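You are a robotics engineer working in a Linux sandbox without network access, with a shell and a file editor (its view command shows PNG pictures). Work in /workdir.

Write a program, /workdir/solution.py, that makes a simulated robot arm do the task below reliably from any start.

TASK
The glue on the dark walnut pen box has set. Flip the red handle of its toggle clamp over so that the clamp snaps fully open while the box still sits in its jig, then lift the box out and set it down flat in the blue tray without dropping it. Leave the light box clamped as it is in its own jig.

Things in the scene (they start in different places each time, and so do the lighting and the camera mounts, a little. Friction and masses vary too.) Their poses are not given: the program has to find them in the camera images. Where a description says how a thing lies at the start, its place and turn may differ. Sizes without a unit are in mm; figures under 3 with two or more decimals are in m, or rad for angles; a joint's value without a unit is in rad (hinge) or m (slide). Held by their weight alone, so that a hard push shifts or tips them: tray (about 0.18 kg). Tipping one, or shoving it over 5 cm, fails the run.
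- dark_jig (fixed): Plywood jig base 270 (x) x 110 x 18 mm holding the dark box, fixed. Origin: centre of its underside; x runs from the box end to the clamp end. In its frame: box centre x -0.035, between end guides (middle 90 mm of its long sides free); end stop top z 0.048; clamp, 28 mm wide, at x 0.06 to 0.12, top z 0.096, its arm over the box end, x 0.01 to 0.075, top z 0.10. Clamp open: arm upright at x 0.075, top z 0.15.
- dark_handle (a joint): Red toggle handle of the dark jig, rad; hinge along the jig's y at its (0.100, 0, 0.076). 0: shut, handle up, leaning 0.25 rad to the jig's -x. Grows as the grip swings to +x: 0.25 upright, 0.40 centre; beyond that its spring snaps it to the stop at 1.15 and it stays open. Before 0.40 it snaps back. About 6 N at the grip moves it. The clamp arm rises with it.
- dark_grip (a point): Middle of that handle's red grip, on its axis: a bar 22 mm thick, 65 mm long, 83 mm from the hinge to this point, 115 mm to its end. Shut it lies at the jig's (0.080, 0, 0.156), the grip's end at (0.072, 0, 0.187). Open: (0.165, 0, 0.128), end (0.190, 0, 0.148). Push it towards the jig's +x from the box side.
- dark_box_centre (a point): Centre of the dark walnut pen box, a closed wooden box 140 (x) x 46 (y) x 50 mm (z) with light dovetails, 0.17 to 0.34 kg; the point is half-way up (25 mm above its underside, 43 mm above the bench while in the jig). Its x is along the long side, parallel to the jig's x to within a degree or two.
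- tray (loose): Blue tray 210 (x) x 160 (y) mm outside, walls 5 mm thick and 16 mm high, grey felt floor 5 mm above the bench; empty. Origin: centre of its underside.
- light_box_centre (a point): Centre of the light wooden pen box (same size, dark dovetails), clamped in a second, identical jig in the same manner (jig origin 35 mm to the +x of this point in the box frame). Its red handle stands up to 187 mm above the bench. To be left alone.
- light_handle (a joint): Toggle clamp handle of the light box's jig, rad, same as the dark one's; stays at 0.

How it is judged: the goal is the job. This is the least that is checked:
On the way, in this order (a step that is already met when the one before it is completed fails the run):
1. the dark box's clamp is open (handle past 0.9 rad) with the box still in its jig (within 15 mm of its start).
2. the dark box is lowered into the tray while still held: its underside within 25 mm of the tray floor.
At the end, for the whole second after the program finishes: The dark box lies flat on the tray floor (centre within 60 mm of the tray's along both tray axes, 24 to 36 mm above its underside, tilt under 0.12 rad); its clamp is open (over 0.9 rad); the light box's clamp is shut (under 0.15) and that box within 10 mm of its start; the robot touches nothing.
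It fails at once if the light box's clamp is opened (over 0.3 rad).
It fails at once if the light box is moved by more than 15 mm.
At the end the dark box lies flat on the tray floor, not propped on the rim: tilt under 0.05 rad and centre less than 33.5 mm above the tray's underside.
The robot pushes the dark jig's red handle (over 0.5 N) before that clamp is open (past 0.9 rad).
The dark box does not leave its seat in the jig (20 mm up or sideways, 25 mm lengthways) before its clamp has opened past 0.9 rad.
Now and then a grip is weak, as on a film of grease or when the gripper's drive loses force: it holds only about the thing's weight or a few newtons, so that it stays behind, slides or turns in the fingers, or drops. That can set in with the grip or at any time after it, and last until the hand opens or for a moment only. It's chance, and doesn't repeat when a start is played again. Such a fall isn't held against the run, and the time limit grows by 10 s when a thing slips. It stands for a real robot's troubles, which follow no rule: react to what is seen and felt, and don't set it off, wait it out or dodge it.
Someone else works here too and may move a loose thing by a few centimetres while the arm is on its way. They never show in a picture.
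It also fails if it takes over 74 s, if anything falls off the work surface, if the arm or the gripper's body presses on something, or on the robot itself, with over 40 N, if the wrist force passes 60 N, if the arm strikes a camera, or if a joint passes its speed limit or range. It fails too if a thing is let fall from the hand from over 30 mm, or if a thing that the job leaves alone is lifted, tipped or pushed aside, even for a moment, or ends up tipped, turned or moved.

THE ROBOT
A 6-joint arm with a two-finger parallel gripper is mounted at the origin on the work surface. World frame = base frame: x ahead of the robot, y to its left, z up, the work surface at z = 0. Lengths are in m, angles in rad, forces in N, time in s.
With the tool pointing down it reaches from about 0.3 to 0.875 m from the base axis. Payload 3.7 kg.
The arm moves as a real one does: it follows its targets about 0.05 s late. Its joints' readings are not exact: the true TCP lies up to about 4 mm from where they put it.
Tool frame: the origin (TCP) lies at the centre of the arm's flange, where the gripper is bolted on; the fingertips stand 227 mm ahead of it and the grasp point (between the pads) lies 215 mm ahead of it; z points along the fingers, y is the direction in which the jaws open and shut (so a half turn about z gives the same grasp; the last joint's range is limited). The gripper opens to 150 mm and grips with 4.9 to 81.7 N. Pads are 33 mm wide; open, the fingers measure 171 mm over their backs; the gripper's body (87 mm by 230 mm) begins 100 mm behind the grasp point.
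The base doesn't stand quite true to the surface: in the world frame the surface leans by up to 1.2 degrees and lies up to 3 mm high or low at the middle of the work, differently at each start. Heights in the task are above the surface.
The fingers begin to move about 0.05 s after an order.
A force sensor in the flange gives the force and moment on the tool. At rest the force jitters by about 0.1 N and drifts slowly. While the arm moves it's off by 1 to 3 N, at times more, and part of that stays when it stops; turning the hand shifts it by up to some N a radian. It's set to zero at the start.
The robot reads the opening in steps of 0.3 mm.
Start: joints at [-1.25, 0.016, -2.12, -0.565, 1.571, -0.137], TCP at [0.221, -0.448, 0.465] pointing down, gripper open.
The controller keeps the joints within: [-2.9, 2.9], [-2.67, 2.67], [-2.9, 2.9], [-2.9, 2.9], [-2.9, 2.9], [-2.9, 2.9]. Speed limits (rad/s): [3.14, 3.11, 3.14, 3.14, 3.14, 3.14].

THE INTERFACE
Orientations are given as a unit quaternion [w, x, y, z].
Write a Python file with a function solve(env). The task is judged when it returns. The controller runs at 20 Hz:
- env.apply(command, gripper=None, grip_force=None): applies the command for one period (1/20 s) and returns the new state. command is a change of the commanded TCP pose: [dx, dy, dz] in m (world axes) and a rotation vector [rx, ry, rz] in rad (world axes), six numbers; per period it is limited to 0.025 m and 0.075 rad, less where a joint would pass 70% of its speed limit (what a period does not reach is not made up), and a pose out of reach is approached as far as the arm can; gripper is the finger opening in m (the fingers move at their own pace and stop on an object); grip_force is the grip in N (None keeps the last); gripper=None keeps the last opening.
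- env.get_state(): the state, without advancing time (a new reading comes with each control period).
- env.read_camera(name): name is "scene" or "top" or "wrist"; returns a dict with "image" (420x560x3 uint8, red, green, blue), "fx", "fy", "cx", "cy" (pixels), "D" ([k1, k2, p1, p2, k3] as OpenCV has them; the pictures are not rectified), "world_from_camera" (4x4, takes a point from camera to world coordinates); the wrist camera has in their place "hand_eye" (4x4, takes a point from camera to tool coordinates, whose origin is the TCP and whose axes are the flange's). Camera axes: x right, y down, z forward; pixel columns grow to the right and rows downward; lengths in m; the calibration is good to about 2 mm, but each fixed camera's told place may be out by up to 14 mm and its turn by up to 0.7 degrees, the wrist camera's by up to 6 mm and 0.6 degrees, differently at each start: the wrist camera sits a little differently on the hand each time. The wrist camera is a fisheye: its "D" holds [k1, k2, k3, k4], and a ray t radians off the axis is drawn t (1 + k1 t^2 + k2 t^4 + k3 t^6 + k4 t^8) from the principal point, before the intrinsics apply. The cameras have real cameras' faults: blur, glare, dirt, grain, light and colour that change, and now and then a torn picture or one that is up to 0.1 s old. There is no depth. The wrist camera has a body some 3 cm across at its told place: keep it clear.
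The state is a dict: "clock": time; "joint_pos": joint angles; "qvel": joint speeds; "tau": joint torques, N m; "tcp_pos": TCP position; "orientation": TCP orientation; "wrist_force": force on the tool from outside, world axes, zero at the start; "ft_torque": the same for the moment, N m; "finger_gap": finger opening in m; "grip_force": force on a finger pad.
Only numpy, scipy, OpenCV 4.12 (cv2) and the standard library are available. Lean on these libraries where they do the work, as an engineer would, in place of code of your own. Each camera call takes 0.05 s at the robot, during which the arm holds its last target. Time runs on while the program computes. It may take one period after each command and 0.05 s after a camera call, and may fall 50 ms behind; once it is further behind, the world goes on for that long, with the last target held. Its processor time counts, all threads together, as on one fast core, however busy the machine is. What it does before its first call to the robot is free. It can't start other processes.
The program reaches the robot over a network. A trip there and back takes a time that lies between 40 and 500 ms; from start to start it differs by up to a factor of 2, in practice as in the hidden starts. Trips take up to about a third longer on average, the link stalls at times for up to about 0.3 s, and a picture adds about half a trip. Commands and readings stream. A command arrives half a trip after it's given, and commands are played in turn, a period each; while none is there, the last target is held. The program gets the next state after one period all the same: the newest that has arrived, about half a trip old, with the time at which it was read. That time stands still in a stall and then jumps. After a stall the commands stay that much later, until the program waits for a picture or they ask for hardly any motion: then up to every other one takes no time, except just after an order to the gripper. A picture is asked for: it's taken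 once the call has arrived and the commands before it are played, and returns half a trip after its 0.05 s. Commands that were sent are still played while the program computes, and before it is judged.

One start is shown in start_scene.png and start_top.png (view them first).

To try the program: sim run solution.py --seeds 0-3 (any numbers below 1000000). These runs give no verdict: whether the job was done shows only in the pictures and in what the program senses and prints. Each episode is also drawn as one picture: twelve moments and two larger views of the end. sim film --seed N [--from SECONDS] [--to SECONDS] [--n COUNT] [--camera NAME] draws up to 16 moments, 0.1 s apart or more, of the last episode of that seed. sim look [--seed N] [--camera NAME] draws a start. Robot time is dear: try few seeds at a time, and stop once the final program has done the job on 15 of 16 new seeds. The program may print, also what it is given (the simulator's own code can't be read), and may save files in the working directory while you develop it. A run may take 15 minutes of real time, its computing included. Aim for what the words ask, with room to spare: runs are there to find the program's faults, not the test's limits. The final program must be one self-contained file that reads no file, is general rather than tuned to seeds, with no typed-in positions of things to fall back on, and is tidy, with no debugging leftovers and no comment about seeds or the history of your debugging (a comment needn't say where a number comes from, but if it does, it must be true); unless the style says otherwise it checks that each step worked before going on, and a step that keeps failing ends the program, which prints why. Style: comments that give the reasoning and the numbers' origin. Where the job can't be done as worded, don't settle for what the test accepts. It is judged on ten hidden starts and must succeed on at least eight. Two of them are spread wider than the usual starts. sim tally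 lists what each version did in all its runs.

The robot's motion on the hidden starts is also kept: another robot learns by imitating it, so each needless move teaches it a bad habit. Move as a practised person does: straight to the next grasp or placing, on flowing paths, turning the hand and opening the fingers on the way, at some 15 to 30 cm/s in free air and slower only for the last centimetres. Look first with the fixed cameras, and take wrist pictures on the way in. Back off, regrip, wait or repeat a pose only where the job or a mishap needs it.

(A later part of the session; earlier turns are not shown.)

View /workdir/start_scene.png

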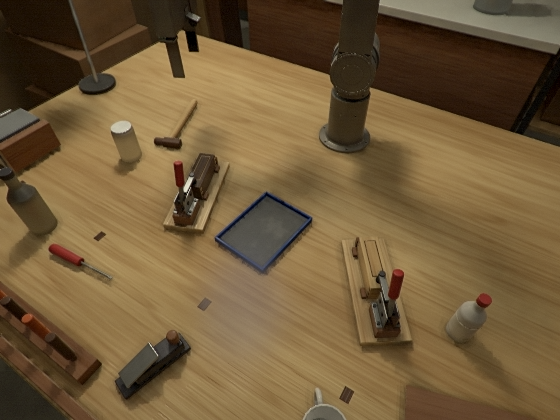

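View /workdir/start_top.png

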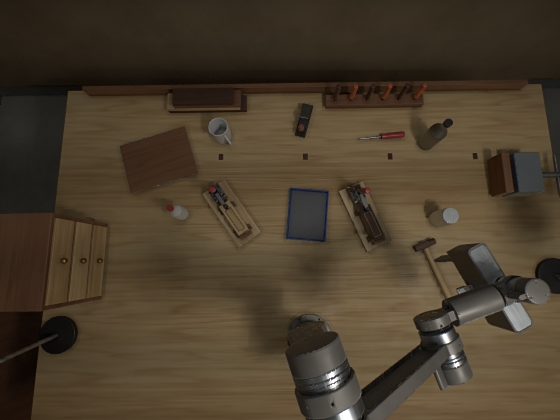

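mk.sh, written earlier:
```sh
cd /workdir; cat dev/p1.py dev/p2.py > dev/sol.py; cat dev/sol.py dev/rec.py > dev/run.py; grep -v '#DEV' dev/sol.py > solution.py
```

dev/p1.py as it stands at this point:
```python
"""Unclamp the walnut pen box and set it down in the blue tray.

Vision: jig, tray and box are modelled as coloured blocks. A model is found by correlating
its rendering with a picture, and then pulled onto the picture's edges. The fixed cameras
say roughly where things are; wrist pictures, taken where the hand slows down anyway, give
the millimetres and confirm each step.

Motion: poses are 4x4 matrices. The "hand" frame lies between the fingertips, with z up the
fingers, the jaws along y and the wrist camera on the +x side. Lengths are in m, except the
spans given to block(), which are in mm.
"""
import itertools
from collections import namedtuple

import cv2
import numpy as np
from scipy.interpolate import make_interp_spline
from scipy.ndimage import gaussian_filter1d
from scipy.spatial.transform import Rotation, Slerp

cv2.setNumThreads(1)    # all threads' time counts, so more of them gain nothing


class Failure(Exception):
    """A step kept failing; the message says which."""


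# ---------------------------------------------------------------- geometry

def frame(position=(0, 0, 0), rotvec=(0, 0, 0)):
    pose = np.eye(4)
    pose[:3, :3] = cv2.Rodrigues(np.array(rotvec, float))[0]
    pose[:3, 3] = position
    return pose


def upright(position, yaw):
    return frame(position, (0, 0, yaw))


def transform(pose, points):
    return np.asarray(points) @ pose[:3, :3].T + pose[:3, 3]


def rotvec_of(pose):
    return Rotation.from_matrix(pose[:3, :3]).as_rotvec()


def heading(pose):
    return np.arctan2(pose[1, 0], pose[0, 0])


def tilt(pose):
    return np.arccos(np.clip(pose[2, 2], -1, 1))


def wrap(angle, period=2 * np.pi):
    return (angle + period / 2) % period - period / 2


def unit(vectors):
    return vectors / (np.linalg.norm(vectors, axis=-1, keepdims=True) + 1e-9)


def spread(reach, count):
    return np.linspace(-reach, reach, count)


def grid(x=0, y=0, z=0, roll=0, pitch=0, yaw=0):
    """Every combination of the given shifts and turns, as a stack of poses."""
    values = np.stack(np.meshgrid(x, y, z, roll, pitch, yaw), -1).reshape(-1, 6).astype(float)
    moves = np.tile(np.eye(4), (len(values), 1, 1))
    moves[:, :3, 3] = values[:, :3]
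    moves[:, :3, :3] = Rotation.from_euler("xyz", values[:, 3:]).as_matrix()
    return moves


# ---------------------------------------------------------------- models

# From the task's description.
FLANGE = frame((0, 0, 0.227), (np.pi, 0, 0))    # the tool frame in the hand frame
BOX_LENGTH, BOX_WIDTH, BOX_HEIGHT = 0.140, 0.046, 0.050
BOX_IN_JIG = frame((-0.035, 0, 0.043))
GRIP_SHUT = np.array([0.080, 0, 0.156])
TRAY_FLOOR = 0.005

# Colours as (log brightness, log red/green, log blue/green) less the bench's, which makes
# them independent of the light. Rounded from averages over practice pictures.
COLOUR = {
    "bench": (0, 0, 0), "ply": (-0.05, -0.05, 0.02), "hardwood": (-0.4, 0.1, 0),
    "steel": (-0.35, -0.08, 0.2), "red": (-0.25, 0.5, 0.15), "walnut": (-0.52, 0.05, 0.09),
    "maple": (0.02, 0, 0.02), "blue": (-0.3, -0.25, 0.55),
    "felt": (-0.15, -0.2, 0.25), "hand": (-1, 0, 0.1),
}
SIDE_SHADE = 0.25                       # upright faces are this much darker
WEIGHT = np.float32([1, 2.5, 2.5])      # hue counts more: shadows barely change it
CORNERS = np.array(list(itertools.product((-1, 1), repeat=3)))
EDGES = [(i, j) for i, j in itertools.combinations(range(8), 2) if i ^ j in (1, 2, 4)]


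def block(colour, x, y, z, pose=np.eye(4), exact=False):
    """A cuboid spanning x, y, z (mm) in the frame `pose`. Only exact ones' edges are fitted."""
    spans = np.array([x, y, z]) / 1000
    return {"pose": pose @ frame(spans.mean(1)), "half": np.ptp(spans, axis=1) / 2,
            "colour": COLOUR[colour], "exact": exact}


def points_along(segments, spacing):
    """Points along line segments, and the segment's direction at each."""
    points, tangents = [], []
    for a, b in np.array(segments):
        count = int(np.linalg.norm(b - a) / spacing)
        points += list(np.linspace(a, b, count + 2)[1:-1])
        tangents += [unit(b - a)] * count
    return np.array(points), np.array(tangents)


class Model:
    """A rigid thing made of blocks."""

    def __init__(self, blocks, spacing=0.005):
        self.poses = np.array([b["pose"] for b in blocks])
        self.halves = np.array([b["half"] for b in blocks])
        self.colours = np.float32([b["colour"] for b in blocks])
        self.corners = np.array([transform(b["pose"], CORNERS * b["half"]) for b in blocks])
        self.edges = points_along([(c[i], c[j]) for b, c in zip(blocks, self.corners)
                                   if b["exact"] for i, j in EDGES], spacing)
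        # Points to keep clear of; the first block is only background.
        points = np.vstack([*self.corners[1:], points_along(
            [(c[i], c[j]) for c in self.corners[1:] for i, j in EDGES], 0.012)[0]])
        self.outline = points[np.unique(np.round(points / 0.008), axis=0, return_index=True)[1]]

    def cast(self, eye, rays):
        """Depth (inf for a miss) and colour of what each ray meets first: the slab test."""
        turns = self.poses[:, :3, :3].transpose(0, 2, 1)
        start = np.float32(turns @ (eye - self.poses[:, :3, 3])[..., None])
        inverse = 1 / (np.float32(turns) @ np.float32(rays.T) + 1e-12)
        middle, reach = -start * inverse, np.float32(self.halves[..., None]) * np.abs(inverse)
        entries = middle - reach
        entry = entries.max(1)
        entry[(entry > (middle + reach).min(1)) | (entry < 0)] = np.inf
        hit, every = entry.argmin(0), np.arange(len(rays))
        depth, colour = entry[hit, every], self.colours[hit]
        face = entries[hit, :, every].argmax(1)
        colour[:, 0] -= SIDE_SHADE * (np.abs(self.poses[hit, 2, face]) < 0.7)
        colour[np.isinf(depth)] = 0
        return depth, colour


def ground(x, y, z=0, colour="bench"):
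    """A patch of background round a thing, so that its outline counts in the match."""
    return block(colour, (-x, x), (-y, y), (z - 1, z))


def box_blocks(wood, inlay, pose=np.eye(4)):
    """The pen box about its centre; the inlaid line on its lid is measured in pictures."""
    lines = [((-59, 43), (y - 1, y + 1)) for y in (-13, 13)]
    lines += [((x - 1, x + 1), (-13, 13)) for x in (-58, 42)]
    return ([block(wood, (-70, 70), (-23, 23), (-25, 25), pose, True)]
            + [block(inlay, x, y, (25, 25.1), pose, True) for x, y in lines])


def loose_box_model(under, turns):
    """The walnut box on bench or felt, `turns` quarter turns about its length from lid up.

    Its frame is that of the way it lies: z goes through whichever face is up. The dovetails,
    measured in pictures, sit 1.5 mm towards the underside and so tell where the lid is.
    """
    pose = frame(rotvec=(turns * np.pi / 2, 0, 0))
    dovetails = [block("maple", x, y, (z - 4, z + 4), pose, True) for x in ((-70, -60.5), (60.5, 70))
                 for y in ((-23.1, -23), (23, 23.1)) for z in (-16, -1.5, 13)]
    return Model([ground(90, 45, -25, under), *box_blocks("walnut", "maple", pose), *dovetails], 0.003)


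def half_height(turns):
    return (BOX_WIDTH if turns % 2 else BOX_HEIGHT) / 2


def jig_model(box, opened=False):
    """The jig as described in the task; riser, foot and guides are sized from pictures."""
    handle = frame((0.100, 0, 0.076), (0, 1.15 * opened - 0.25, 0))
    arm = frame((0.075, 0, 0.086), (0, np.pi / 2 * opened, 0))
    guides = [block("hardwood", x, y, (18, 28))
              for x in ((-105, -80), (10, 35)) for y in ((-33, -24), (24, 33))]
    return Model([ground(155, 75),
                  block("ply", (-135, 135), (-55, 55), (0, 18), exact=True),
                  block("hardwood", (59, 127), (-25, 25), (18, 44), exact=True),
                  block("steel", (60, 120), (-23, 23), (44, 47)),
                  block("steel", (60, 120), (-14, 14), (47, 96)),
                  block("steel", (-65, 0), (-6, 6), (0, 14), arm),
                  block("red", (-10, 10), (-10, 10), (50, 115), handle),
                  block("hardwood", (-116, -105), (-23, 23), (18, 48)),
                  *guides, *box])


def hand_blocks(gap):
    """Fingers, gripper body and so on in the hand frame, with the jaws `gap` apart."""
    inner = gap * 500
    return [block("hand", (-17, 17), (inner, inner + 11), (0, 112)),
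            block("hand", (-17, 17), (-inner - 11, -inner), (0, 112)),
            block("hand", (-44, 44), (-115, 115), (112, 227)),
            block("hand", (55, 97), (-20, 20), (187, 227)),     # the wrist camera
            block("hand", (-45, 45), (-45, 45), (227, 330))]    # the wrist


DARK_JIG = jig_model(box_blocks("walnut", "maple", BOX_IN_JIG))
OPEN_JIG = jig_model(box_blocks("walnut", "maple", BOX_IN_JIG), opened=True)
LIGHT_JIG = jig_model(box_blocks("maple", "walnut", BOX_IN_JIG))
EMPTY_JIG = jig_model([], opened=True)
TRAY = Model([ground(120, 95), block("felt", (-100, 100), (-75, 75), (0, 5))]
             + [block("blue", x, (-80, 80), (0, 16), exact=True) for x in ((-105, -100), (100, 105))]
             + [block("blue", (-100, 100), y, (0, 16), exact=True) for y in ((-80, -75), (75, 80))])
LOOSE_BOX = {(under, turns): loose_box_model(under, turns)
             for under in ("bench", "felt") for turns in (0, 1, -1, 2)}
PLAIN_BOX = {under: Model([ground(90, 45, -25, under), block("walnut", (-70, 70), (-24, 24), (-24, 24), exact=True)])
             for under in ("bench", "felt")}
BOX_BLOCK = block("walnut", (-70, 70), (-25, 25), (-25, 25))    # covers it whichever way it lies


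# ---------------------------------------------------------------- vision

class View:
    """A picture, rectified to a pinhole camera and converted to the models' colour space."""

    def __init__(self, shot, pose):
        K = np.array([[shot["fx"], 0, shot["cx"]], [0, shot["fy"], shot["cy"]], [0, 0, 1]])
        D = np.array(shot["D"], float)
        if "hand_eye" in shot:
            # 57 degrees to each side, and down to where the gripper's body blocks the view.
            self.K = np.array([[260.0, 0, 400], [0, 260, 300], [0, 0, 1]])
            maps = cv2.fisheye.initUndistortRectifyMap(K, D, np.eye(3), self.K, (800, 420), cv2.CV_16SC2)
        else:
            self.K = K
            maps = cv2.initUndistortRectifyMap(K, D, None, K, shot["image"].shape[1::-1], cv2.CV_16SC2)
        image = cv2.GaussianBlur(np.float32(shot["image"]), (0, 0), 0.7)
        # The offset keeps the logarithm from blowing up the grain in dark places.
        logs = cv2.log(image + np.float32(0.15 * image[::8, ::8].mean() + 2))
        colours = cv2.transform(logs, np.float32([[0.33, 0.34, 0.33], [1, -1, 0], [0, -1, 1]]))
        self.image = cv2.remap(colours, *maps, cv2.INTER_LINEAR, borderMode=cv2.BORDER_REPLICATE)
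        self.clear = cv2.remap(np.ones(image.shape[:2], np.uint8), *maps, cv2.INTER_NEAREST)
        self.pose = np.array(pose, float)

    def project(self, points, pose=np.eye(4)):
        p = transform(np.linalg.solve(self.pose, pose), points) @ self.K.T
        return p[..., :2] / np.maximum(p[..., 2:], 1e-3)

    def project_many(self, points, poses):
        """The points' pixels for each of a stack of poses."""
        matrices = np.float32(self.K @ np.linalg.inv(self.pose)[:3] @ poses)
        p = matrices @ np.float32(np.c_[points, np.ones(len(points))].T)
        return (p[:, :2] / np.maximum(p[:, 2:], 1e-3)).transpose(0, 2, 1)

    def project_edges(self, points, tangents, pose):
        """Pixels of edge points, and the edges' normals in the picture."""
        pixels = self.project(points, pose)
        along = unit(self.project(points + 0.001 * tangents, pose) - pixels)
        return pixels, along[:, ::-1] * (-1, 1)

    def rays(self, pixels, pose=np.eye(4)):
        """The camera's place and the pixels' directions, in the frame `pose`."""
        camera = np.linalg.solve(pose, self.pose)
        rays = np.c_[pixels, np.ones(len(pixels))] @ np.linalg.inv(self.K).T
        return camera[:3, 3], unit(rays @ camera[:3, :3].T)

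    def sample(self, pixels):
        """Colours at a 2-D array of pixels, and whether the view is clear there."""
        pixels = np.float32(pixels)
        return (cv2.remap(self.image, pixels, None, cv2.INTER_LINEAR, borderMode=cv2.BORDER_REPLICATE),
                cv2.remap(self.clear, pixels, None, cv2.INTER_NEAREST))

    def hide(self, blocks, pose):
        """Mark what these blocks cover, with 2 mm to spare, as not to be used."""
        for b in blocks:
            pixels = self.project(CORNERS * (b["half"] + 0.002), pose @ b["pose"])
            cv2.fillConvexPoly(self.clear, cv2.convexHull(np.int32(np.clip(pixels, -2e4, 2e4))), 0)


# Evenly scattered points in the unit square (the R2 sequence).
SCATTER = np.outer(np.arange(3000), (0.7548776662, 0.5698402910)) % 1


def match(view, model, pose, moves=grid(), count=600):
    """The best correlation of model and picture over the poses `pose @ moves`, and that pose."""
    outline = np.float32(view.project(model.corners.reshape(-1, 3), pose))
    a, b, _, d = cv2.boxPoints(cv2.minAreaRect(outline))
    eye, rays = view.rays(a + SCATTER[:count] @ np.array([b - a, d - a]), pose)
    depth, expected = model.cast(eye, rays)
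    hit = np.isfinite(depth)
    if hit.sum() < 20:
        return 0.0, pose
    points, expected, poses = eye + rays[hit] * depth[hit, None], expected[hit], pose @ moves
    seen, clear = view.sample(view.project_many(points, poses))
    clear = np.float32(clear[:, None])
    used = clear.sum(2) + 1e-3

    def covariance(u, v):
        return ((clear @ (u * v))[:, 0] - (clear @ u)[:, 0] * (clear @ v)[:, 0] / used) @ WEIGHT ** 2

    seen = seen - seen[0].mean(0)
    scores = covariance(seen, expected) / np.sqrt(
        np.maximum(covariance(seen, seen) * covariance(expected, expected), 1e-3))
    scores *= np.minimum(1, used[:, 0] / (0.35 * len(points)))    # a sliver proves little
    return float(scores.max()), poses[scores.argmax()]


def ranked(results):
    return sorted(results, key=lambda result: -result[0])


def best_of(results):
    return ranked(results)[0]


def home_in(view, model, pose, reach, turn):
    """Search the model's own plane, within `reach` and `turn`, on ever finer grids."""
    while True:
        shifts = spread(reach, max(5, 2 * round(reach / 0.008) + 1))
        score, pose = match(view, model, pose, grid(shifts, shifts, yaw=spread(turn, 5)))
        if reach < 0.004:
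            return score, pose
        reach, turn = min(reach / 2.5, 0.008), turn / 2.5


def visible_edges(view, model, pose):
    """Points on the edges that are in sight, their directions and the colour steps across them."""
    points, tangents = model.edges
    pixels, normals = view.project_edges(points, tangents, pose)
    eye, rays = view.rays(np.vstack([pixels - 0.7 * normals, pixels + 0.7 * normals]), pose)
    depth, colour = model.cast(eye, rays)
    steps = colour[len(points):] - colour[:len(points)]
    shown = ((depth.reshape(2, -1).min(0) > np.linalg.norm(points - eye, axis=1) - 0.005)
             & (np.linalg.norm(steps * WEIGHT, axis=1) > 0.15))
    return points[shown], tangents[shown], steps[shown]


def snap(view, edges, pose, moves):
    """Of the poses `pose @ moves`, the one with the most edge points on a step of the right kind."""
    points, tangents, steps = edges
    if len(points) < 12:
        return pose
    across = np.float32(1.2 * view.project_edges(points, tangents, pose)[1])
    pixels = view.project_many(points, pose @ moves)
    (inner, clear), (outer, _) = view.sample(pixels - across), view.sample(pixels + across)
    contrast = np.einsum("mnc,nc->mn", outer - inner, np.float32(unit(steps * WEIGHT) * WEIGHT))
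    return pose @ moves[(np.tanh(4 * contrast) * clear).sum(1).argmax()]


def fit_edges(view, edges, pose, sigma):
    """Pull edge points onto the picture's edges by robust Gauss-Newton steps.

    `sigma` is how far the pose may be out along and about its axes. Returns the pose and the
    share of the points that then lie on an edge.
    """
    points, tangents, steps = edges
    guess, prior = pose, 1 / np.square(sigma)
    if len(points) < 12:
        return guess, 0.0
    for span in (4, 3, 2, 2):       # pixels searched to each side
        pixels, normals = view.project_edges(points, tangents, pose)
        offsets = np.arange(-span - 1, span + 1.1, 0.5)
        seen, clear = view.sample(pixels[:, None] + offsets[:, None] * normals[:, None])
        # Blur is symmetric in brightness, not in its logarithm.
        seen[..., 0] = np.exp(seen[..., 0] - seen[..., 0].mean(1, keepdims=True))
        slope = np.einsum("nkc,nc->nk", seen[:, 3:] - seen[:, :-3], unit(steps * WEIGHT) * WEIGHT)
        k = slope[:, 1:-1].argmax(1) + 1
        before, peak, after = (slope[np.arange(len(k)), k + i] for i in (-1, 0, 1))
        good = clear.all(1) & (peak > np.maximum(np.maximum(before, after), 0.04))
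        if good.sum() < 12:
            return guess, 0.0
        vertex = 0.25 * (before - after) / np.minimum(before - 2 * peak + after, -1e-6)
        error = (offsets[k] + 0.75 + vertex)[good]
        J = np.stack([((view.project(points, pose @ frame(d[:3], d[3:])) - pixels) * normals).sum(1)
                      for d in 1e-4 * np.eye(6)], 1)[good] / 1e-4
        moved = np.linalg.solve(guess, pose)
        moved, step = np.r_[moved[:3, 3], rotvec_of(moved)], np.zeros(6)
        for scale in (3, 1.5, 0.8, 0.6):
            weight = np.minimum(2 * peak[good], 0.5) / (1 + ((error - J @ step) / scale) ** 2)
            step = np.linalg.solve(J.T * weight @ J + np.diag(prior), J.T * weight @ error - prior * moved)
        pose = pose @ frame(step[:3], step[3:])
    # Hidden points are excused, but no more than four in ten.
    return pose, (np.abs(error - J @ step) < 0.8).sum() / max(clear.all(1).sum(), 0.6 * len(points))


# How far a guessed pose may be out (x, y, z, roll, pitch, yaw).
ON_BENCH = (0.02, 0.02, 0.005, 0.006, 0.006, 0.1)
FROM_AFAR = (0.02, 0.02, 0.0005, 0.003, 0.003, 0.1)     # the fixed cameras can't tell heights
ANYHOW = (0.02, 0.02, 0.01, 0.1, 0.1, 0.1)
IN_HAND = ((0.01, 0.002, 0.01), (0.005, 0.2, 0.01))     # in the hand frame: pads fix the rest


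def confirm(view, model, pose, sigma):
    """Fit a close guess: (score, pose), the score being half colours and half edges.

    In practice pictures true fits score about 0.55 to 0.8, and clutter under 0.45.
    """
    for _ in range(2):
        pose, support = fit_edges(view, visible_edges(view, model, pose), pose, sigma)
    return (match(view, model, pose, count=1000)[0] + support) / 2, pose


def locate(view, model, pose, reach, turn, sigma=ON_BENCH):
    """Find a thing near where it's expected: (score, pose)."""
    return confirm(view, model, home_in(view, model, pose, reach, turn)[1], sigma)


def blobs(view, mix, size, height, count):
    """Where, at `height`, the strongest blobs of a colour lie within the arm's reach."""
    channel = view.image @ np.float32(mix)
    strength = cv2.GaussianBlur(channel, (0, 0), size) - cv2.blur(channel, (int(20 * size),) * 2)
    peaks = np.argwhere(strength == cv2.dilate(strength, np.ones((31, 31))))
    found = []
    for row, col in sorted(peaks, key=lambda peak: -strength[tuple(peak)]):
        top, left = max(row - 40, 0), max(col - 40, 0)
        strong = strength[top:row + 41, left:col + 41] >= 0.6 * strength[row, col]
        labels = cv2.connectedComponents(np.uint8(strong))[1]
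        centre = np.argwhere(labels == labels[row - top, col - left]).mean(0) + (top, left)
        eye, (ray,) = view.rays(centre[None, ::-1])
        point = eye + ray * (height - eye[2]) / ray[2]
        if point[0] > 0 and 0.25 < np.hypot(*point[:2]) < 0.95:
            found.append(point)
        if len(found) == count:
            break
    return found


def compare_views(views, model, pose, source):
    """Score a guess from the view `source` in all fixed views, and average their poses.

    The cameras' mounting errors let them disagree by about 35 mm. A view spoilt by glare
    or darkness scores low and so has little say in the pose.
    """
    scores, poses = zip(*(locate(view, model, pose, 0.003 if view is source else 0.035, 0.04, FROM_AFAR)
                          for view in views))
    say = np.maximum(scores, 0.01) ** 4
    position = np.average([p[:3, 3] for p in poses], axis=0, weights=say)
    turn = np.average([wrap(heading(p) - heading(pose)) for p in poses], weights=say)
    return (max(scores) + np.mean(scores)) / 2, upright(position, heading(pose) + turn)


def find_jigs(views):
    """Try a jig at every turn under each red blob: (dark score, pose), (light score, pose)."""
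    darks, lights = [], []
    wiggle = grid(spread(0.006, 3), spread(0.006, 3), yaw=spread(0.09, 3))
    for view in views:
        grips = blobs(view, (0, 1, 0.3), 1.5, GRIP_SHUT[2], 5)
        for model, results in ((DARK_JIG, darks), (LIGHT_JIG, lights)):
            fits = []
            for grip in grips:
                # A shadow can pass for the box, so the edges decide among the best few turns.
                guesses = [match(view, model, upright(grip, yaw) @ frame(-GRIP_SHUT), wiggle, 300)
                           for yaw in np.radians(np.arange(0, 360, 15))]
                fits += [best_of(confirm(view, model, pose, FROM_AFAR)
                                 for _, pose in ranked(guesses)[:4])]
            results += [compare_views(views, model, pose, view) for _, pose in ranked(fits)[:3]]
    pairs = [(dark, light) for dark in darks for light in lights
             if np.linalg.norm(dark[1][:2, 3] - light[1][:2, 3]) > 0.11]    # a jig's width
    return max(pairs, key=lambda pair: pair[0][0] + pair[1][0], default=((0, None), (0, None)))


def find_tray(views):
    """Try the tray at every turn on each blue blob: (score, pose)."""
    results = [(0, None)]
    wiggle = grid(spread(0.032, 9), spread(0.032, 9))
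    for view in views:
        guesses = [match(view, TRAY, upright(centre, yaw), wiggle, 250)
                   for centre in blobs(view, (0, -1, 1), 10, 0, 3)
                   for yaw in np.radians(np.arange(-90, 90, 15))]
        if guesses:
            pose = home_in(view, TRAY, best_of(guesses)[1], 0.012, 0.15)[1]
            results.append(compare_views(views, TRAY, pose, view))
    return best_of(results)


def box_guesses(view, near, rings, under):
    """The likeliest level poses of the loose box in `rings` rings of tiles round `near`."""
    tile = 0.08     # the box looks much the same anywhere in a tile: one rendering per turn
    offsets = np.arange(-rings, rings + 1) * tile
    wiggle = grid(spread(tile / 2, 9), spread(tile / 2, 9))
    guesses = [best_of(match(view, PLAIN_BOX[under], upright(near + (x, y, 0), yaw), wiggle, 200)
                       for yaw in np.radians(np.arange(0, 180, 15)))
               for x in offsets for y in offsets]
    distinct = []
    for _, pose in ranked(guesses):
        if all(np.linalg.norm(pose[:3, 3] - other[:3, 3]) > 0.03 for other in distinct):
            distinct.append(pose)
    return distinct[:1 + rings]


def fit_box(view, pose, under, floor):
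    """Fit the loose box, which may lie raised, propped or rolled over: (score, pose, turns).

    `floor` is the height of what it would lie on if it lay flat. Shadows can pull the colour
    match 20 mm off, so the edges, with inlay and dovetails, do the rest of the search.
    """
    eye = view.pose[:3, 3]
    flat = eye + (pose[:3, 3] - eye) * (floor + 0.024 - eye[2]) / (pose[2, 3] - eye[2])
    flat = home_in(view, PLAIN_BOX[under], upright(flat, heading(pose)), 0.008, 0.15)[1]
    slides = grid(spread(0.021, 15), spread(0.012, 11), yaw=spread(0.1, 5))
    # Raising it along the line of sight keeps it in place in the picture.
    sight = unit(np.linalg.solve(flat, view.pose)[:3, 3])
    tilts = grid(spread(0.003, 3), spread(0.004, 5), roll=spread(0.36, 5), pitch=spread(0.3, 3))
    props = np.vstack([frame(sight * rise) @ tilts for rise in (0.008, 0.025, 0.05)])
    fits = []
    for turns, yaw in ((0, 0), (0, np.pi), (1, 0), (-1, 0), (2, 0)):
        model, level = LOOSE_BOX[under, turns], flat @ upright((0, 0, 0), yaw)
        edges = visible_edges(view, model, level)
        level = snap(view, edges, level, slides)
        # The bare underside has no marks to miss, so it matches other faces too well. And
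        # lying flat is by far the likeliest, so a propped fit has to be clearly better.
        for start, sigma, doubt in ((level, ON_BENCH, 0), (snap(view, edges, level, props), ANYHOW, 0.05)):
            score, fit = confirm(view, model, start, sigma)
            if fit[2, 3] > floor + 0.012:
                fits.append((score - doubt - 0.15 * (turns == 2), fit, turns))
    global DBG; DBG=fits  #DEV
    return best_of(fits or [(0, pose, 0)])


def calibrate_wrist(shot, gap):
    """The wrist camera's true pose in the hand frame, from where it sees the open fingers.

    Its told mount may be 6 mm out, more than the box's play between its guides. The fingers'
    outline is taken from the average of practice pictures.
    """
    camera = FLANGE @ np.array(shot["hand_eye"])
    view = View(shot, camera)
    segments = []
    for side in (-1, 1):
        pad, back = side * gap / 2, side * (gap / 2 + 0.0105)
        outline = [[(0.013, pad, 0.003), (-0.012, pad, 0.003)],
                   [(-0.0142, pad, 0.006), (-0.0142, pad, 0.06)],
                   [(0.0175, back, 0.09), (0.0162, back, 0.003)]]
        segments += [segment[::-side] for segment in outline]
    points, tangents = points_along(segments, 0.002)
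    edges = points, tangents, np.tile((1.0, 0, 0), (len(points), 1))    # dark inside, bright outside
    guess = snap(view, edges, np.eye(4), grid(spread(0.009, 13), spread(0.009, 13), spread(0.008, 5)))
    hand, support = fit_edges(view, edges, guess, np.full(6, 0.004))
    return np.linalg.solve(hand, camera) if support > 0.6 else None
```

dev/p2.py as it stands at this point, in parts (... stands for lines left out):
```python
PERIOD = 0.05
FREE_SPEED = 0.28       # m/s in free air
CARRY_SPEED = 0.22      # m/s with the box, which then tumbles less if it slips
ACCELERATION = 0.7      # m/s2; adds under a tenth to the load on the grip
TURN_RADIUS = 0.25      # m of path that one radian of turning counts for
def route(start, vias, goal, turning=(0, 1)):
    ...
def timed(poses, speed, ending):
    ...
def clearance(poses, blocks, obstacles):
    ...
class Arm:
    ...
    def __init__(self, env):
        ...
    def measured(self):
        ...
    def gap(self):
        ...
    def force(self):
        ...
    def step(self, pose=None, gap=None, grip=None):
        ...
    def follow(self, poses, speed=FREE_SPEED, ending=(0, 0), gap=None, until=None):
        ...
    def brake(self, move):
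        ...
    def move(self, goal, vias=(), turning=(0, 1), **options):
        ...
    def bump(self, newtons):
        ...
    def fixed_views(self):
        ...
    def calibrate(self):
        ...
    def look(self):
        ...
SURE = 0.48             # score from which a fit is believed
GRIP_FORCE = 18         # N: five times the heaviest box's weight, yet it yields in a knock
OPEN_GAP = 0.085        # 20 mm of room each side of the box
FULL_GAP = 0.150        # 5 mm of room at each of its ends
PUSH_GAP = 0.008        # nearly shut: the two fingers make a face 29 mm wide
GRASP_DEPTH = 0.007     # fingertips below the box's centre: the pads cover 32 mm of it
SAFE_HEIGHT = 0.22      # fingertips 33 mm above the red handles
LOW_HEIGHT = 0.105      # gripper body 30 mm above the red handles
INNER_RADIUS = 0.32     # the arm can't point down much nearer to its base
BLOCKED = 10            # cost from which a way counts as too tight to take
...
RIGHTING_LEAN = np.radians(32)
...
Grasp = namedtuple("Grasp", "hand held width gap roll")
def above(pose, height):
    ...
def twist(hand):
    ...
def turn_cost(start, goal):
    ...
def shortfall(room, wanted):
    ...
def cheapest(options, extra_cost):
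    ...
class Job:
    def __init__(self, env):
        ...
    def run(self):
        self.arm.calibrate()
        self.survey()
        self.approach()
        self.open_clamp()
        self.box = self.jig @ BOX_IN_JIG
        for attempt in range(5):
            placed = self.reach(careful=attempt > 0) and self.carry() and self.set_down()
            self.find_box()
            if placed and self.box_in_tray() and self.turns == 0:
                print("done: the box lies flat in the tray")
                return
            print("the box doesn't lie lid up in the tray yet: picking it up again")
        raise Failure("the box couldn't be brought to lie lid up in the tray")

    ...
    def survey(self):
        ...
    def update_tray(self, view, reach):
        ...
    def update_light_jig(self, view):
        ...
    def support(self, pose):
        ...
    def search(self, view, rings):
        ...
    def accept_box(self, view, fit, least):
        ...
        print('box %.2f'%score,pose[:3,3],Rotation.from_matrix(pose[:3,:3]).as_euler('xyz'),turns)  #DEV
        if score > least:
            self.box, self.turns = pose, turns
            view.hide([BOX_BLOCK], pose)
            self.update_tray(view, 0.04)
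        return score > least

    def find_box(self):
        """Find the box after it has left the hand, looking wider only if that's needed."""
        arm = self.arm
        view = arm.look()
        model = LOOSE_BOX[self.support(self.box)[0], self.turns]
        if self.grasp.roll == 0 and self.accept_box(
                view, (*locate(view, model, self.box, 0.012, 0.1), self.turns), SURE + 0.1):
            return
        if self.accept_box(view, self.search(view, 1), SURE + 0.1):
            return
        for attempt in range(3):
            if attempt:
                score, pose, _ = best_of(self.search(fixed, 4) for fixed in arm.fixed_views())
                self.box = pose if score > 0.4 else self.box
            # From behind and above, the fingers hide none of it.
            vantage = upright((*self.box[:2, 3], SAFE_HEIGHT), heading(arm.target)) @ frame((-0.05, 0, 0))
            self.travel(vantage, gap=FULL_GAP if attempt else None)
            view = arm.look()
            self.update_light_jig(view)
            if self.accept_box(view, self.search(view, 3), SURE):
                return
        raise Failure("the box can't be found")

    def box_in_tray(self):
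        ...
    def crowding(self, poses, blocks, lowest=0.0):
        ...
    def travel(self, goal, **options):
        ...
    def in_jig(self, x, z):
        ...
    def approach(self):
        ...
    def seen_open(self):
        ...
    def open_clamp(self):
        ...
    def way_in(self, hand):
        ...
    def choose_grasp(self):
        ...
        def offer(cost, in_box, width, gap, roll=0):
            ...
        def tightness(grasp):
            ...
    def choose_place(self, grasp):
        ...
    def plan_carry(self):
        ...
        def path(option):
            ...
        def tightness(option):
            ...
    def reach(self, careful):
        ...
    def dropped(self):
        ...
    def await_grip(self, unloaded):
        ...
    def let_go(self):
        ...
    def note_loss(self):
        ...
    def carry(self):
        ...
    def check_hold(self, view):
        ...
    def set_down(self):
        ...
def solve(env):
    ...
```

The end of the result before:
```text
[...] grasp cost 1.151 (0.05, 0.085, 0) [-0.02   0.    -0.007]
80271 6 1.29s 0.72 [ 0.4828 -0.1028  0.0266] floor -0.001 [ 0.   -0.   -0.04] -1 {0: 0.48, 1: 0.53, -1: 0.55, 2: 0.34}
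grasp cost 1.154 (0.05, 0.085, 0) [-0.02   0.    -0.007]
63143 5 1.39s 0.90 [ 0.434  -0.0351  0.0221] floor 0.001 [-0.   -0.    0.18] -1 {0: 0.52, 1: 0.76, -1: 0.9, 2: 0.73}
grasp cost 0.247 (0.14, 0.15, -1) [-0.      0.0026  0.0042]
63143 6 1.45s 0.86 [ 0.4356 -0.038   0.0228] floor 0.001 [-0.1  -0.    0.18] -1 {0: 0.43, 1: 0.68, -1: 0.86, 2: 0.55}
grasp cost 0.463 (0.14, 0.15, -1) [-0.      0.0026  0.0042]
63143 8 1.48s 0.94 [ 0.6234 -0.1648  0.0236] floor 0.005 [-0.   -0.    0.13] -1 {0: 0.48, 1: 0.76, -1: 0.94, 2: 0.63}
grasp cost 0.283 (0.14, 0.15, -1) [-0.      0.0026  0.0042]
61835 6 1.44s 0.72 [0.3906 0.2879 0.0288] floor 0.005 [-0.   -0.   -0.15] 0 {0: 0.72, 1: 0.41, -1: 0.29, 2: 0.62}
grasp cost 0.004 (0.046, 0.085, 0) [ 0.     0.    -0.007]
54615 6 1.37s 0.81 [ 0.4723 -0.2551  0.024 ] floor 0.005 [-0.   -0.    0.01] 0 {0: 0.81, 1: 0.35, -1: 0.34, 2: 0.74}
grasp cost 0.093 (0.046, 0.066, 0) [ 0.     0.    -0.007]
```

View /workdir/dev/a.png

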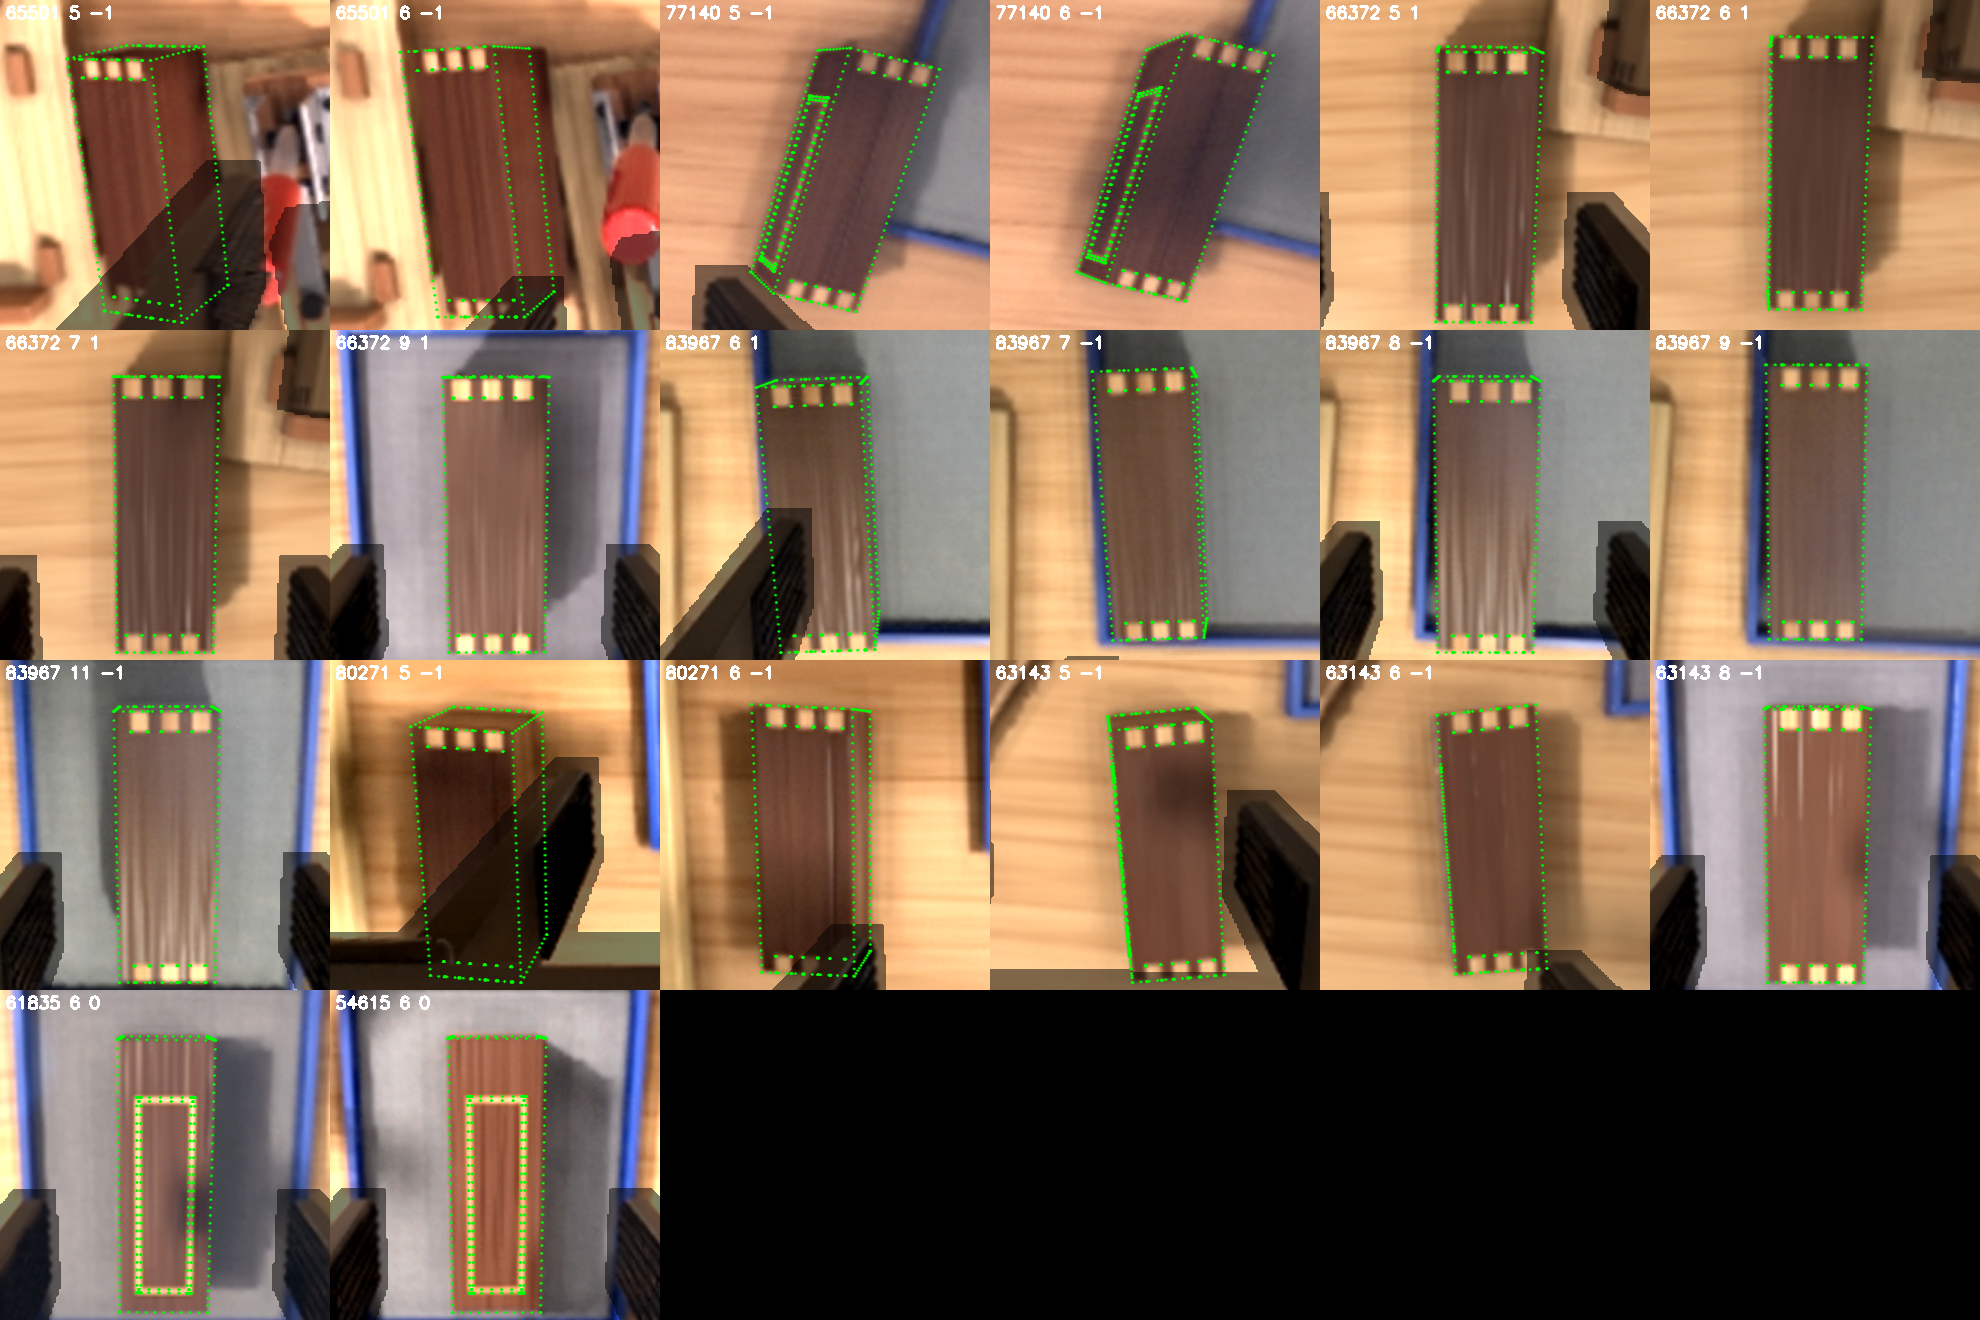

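```bash
cd /workdir; python3 - <<'E'
s=open('dev/p1.py').read()
def rep(a,b):
    global s
    assert a in s,a
    s=s.replace(a,b)
rep("grid(spread(0.003, 3), spread(0.004, 5), roll=spread(0.36, 5), pitch=spread(0.3, 3))","grid(spread(0.003, 3), spread(0.004, 5), roll=spread(0.36, 5), pitch=spread(0.3, 3))")
rep('''        model, level = LOOSE_BOX[under, turns], flat @ upright((0, 0, 0), yaw)
        edges = visible_edges(view, model, level)
        level = snap(view, edges, level, slides)
        # The bare underside has no marks to miss, so it matches other faces too well. And
        # lying flat is by far the likeliest, so a propped fit has to be clearly better.
        for start, sigma, doubt in ((level, ON_BENCH, 0), (snap(view, edges, level, props), ANYHOW, 0.05)):
            score, fit = confirm(view, model, start, sigma)
            if fit[2, 3] > floor + 0.012:
                fits.append((score - doubt - 0.15 * (turns == 2), fit, turns))
''','''        model, flip = LOOSE_BOX[under, turns], upright((0, 0, 0), yaw)
        edges = visible_edges(view, model, flat @ flip)
        level = snap(view, edges, flat @ flip, slides)
        propped = pose @ flip if tilt(pose) > 0.08 else snap(view, edges, level, props)
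        propped = snap(view, visible_edges(view, model, propped), propped, slides)
        # The bare underside has no marks to miss, so it matches other faces too well. And
        # lying flat is by far the likeliest, so a propped fit has to be clearly better.
        for start, sigma, doubt in ((level, ON_BENCH, 0), (propped, ANYHOW, 0.05)):
            score, fit = confirm(view, model, start, sigma)
            if fit[2, 3] > floor + 0.012:
                fits.append((score - doubt - 0.2 * (turns == 2), fit, turns))
''')
rep("sight = unit(np.linalg.solve(flat, view.pose)[:3, 3])\n","sight = unit(eye - flat[:3, 3])\n")
rep("    props = np.vstack([frame(sight * rise) @ tilts for rise in (0.008, 0.025, 0.05)])\n","")
rep("        propped = pose @ flip","        props = np.vstack([frame(sight @ level[:3, :3] * rise) @ tilts for rise in (0.008, 0.025, 0.05)])\n        propped = pose @ flip")
open('dev/p1.py','w').write(s)
s=open('dev/p2.py').read()
rep('''            self.find_box()
            if placed and self.box_in_tray() and self.turns == 0:
''','''            # A box that was set down lid up still is, even if glare hides its inlay.
            kept_upright = self.turns == 0
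            self.find_box(undisturbed=placed and self.grasp.roll == 0)
            if placed and self.box_in_tray() and (kept_upright or self.turns == 0):
''')
rep('def find_box(self):','def find_box(self, undisturbed):')
rep('''        model = LOOSE_BOX[self.support(self.box)[0], self.turns]
        if self.grasp.roll == 0 and self.accept_box(
                view, (*locate(view, model, self.box, 0.012, 0.1), self.turns), SURE + 0.1):
            return
''','''        model = LOOSE_BOX[self.support(self.box)[0], self.turns]
        guess = snap(view, visible_edges(view, model, self.box), self.box,
                     grid(spread(0.009, 7), spread(0.006, 7), yaw=spread(0.04, 3)))
        fit = (*confirm(view, model, guess, ON_BENCH), self.turns)
        if self.accept_box(view, fit, SURE if undisturbed else SURE + 0.2):
            return
''')
open('dev/p2.py','w').write(s)
E
sh dev/mk.sh; (cat dev/run.py; echo "FRACS=[-1,.05,.15,.3,.45,.6,.7]"; cat dev/inj.py) > dev/runi.py; sim run dev/runi.py --seeds 8-13 | grep -v -E "survey|^    (open|tray|jig)|drawn"
```

```text
seed 8: ran (28.62 s, 4.69 s of it while the program computed)
  peaks (forces smoothed over 0.04 s; joint_speed as a share of its limit): {'wrist_N': 18.05, 'joint_speed': 0.38}; upsets: ['tray was moved 16 mm at 21.4 s']
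  printed:
    grasp cost 0.102 (0.046, 0.085, 0) [ 0.     0.    -0.007]
    INJECT at 0.7
    carry [0.48 0.24 0.  ]
    the box slipped out of the fingers
    box 0.17 [ 0.5671 -0.2484  0.0422] [ 0.     -0.0001 -0.1042] 0
    box 0.91 [ 0.5901 -0.1091  0.0201] [-0.0023 -0.0001  0.1651] -1
    the box doesn't lie lid up in the tray yet: picking it up again
    grasp cost 0.161 (0.14, 0.15, -1) [ 0.     -0.0026 -0.0042]
    box 0.71 [ 0.5895 -0.1096  0.0222] [ 0.0002 -0.0002  0.1658] -1
    grasp cost 0.005 (0.14, 0.15, -1) [ 0.     -0.0026 -0.0042]
    carry [0.21  0.105 0.   ]
    hold 0.21 [-0.0001  0.0051  0.0057] [ 0.1959  0.0022 -0.0024]
    place [ 0.     -0.      0.0376]
    touch True -0.0019155837462128608
    box 0.49 [ 0.5865 -0.3132  0.0311] [-0.0008  0.0003 -0.1064] -1
    box 0.75 [ 0.5851 -0.3233  0.0292] [-0.0003 -0.0015 -0.1032] 0
    done: the box lies flat in the tray
    log 65501
seed 9: ran (51.56 s, 23.16 s of it while the program computed)
  peaks (forces smoothed over 0.04 s; joint_speed as a share of its limit): {'wrist_N': 22.8, 'joint_speed': 0.36}
  printed:
    grasp cost 0.059 (0.046, 0.085, 0) [ 0.     0.    -0.007]
    INJECT at 0.15
    carry [ 0.5267  0.24   -0.0267]
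    the box slipped out of the fingers
    box 0.16 [0.4809 0.1176 0.0457] [0.     0.0003 0.1997] 0
    box 0.37 [0.4604 0.1722 0.0791] [ 0.2499 -0.4283  0.4354] 1
    box 0.41 [0.4398 0.1728 0.0285] [-0.0747  0.0013  0.5578] -1
    box 0.62 [0.4287 0.1998 0.0271] [ 0.0002 -0.0003  0.3353] 1
    the box doesn't lie lid up in the tray yet: picking it up again
    grasp cost 1.907 (0.14, 0.15, 0) [ 0.    -0.     0.005]
    box 0.54 [0.4305 0.1952 0.0218] [-0.0002 -0.0001  0.2203] -1
    grasp cost 0.436 (0.14, 0.15, -1) [-0.      0.0026  0.0042]
    carry [11.05   0.105  0.   ]
    the box slipped out of the fingers
    box 0.04 [0.4703 0.0797 0.0205] [-0.0002 -0.0001  0.1935] -1
    box 0.38 [0.434  0.119  0.0224] [-0.0009  0.0004  2.0462] -1
    box 0.25 [0.6062 0.2795 0.0227] [-0.     -0.      2.0686] -1
    box 0.37 [ 0.9675 -0.127   0.0257] [-0.0006  0.0006  1.5786] -1
    box 0.38 [0.4351 0.0296 0.0715] [0.0472 0.2956 0.5133] -1
    giving up: the box can't be found
    log 77140
seed 10: ran (26.23 s, 3.9 s of it while the program computed)
  peaks (forces smoothed over 0.04 s; joint_speed as a share of its limit): {'wrist_N': 12.21, 'joint_speed': 0.41}
  printed:
    grasp cost 0.120 (0.046, 0.085, 0) [ 0.     0.    -0.007]
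    INJECT at 0.05
    carry [ 0.2876  0.125  -0.1067]
    the box slipped out of the fingers
    box -0.15 [0.3913 0.1218 0.0514] [-0.      0.0003 -0.018 ] 0
    box 0.79 [0.4073 0.057  0.0236] [-0.1317  0.0417  0.0282] 1
    the box doesn't lie lid up in the tray yet: picking it up again
    grasp cost 0.197 (0.14, 0.15, 1) [-0.      0.0026 -0.0042]
    box 0.69 [0.4101 0.0599 0.0239] [-0.0013  0.0002  0.0322] 1
    grasp cost 0.061 (0.14, 0.15, 1) [-0.      0.0026 -0.0042]
    carry [ 0.2633  0.125  -0.0533]
    hold 0.71 [0.     0.0013 0.0009] [ 0.0061  0.005  -0.0022]
    place [ 0.     -0.      0.0376]
    touch True -0.0026112287844164694
    box 0.39 [ 0.5639 -0.3206  0.0395] [-0.0002  0.0002 -0.0587] 1
    box 0.73 [ 0.5534 -0.3121  0.0252] [-0.0068  0.0002 -0.0734] 0
    done: the box lies flat in the tray
    log 66372
seed 11: ran (33.75 s, 16.89 s of it while the program computed)
  peaks (forces smoothed over 0.04 s; joint_speed as a share of its limit): {'wrist_N': 11.11, 'joint_speed': 0.31}
  printed:
    grasp cost 0.009 (0.046, 0.085, 0) [ 0.     0.    -0.007]
    INJECT at 0.3
    carry [0.21  0.105 0.   ]
    the box slipped out of the fingers
    box 0.13 [ 0.4988 -0.1443  0.0445] [ 0.0003  0.0002 -0.0889] 0
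    box 0.33 [ 0.5194 -0.1773  0.0699] [ 0.448  -0.3007 -0.3151] 1
    box 0.34 [0.4884 0.1216 0.0438] [ 0.1869 -0.0041 -0.066 ] -1
    box 0.43 [ 0.5035 -0.1922  0.0198] [0.2082 0.0514 2.7351] 1
    box 0.36 [-0.3697 -0.4535  0.0255] [ 0.     -0.0003  1.5657] -1
    giving up: the box can't be found
    log 83967
seed 12: ran (34.03 s, 15.3 s of it while the program computed)
  peaks (forces smoothed over 0.04 s; joint_speed as a share of its limit): {'wrist_N': 8.75, 'joint_speed': 0.53}
  printed:
    grasp cost 0.127 (0.046, 0.085, 0) [ 0.     0.    -0.007]
    INJECT at 0.45
    carry [ 0.3246  0.125  -0.16  ]
    the box slipped out of the fingers
    box 0.16 [ 0.4064 -0.0549  0.0437] [ 0.0001 -0.0002  0.0725] 0
    box 0.52 [ 0.3311 -0.0926  0.0126] [ 0.0077 -0.0389 -0.0034] 2
    box 0.43 [ 0.3305 -0.0932  0.0167] [-0.0006 -0.0008  3.1311] 0
    box 0.40 [-0.1373  0.1211  0.0226] [0.0001 0.0008 0.3266] 0
    box 0.46 [ 0.3347 -0.0932  0.0269] [-0.0002  0.0001 -0.0064] 2
    giving up: the box can't be found
    log 80271
seed 13: ran (37.76 s, 18.52 s of it while the program computed)
  peaks (forces smoothed over 0.04 s; joint_speed as a share of its limit): {'wrist_N': 13.86, 'joint_speed': 0.73}; upsets: ['tray was moved 32 mm at 11.6 s']
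  printed:
    grasp cost 0.110 (0.046, 0.085, 0) [ 0.     0.    -0.007]
    INJECT at 0.7
    carry [ 0.3448  0.125  -0.16  ]
    the box slipped out of the fingers
    box 0.09 [ 0.5969 -0.0906  0.0489] [0.0001 0.0001 0.1722] 0
    box 0.37 [ 0.5453 -0.0692  0.0303] [0.0011 0.0003 0.0717] 0
    box 0.44 [ 0.8675 -0.0124  0.041 ] [ 0.0759  0.0517 -0.1221] 1
    box 0.34 [0.6466 0.0212 0.0255] [-0.      0.0001  1.1864] 1
    box 0.29 [1.0747 0.1496 0.0253] [-0.      0.      1.5693] -1
    giving up: the box can't be found
    log 63143
6 run
```

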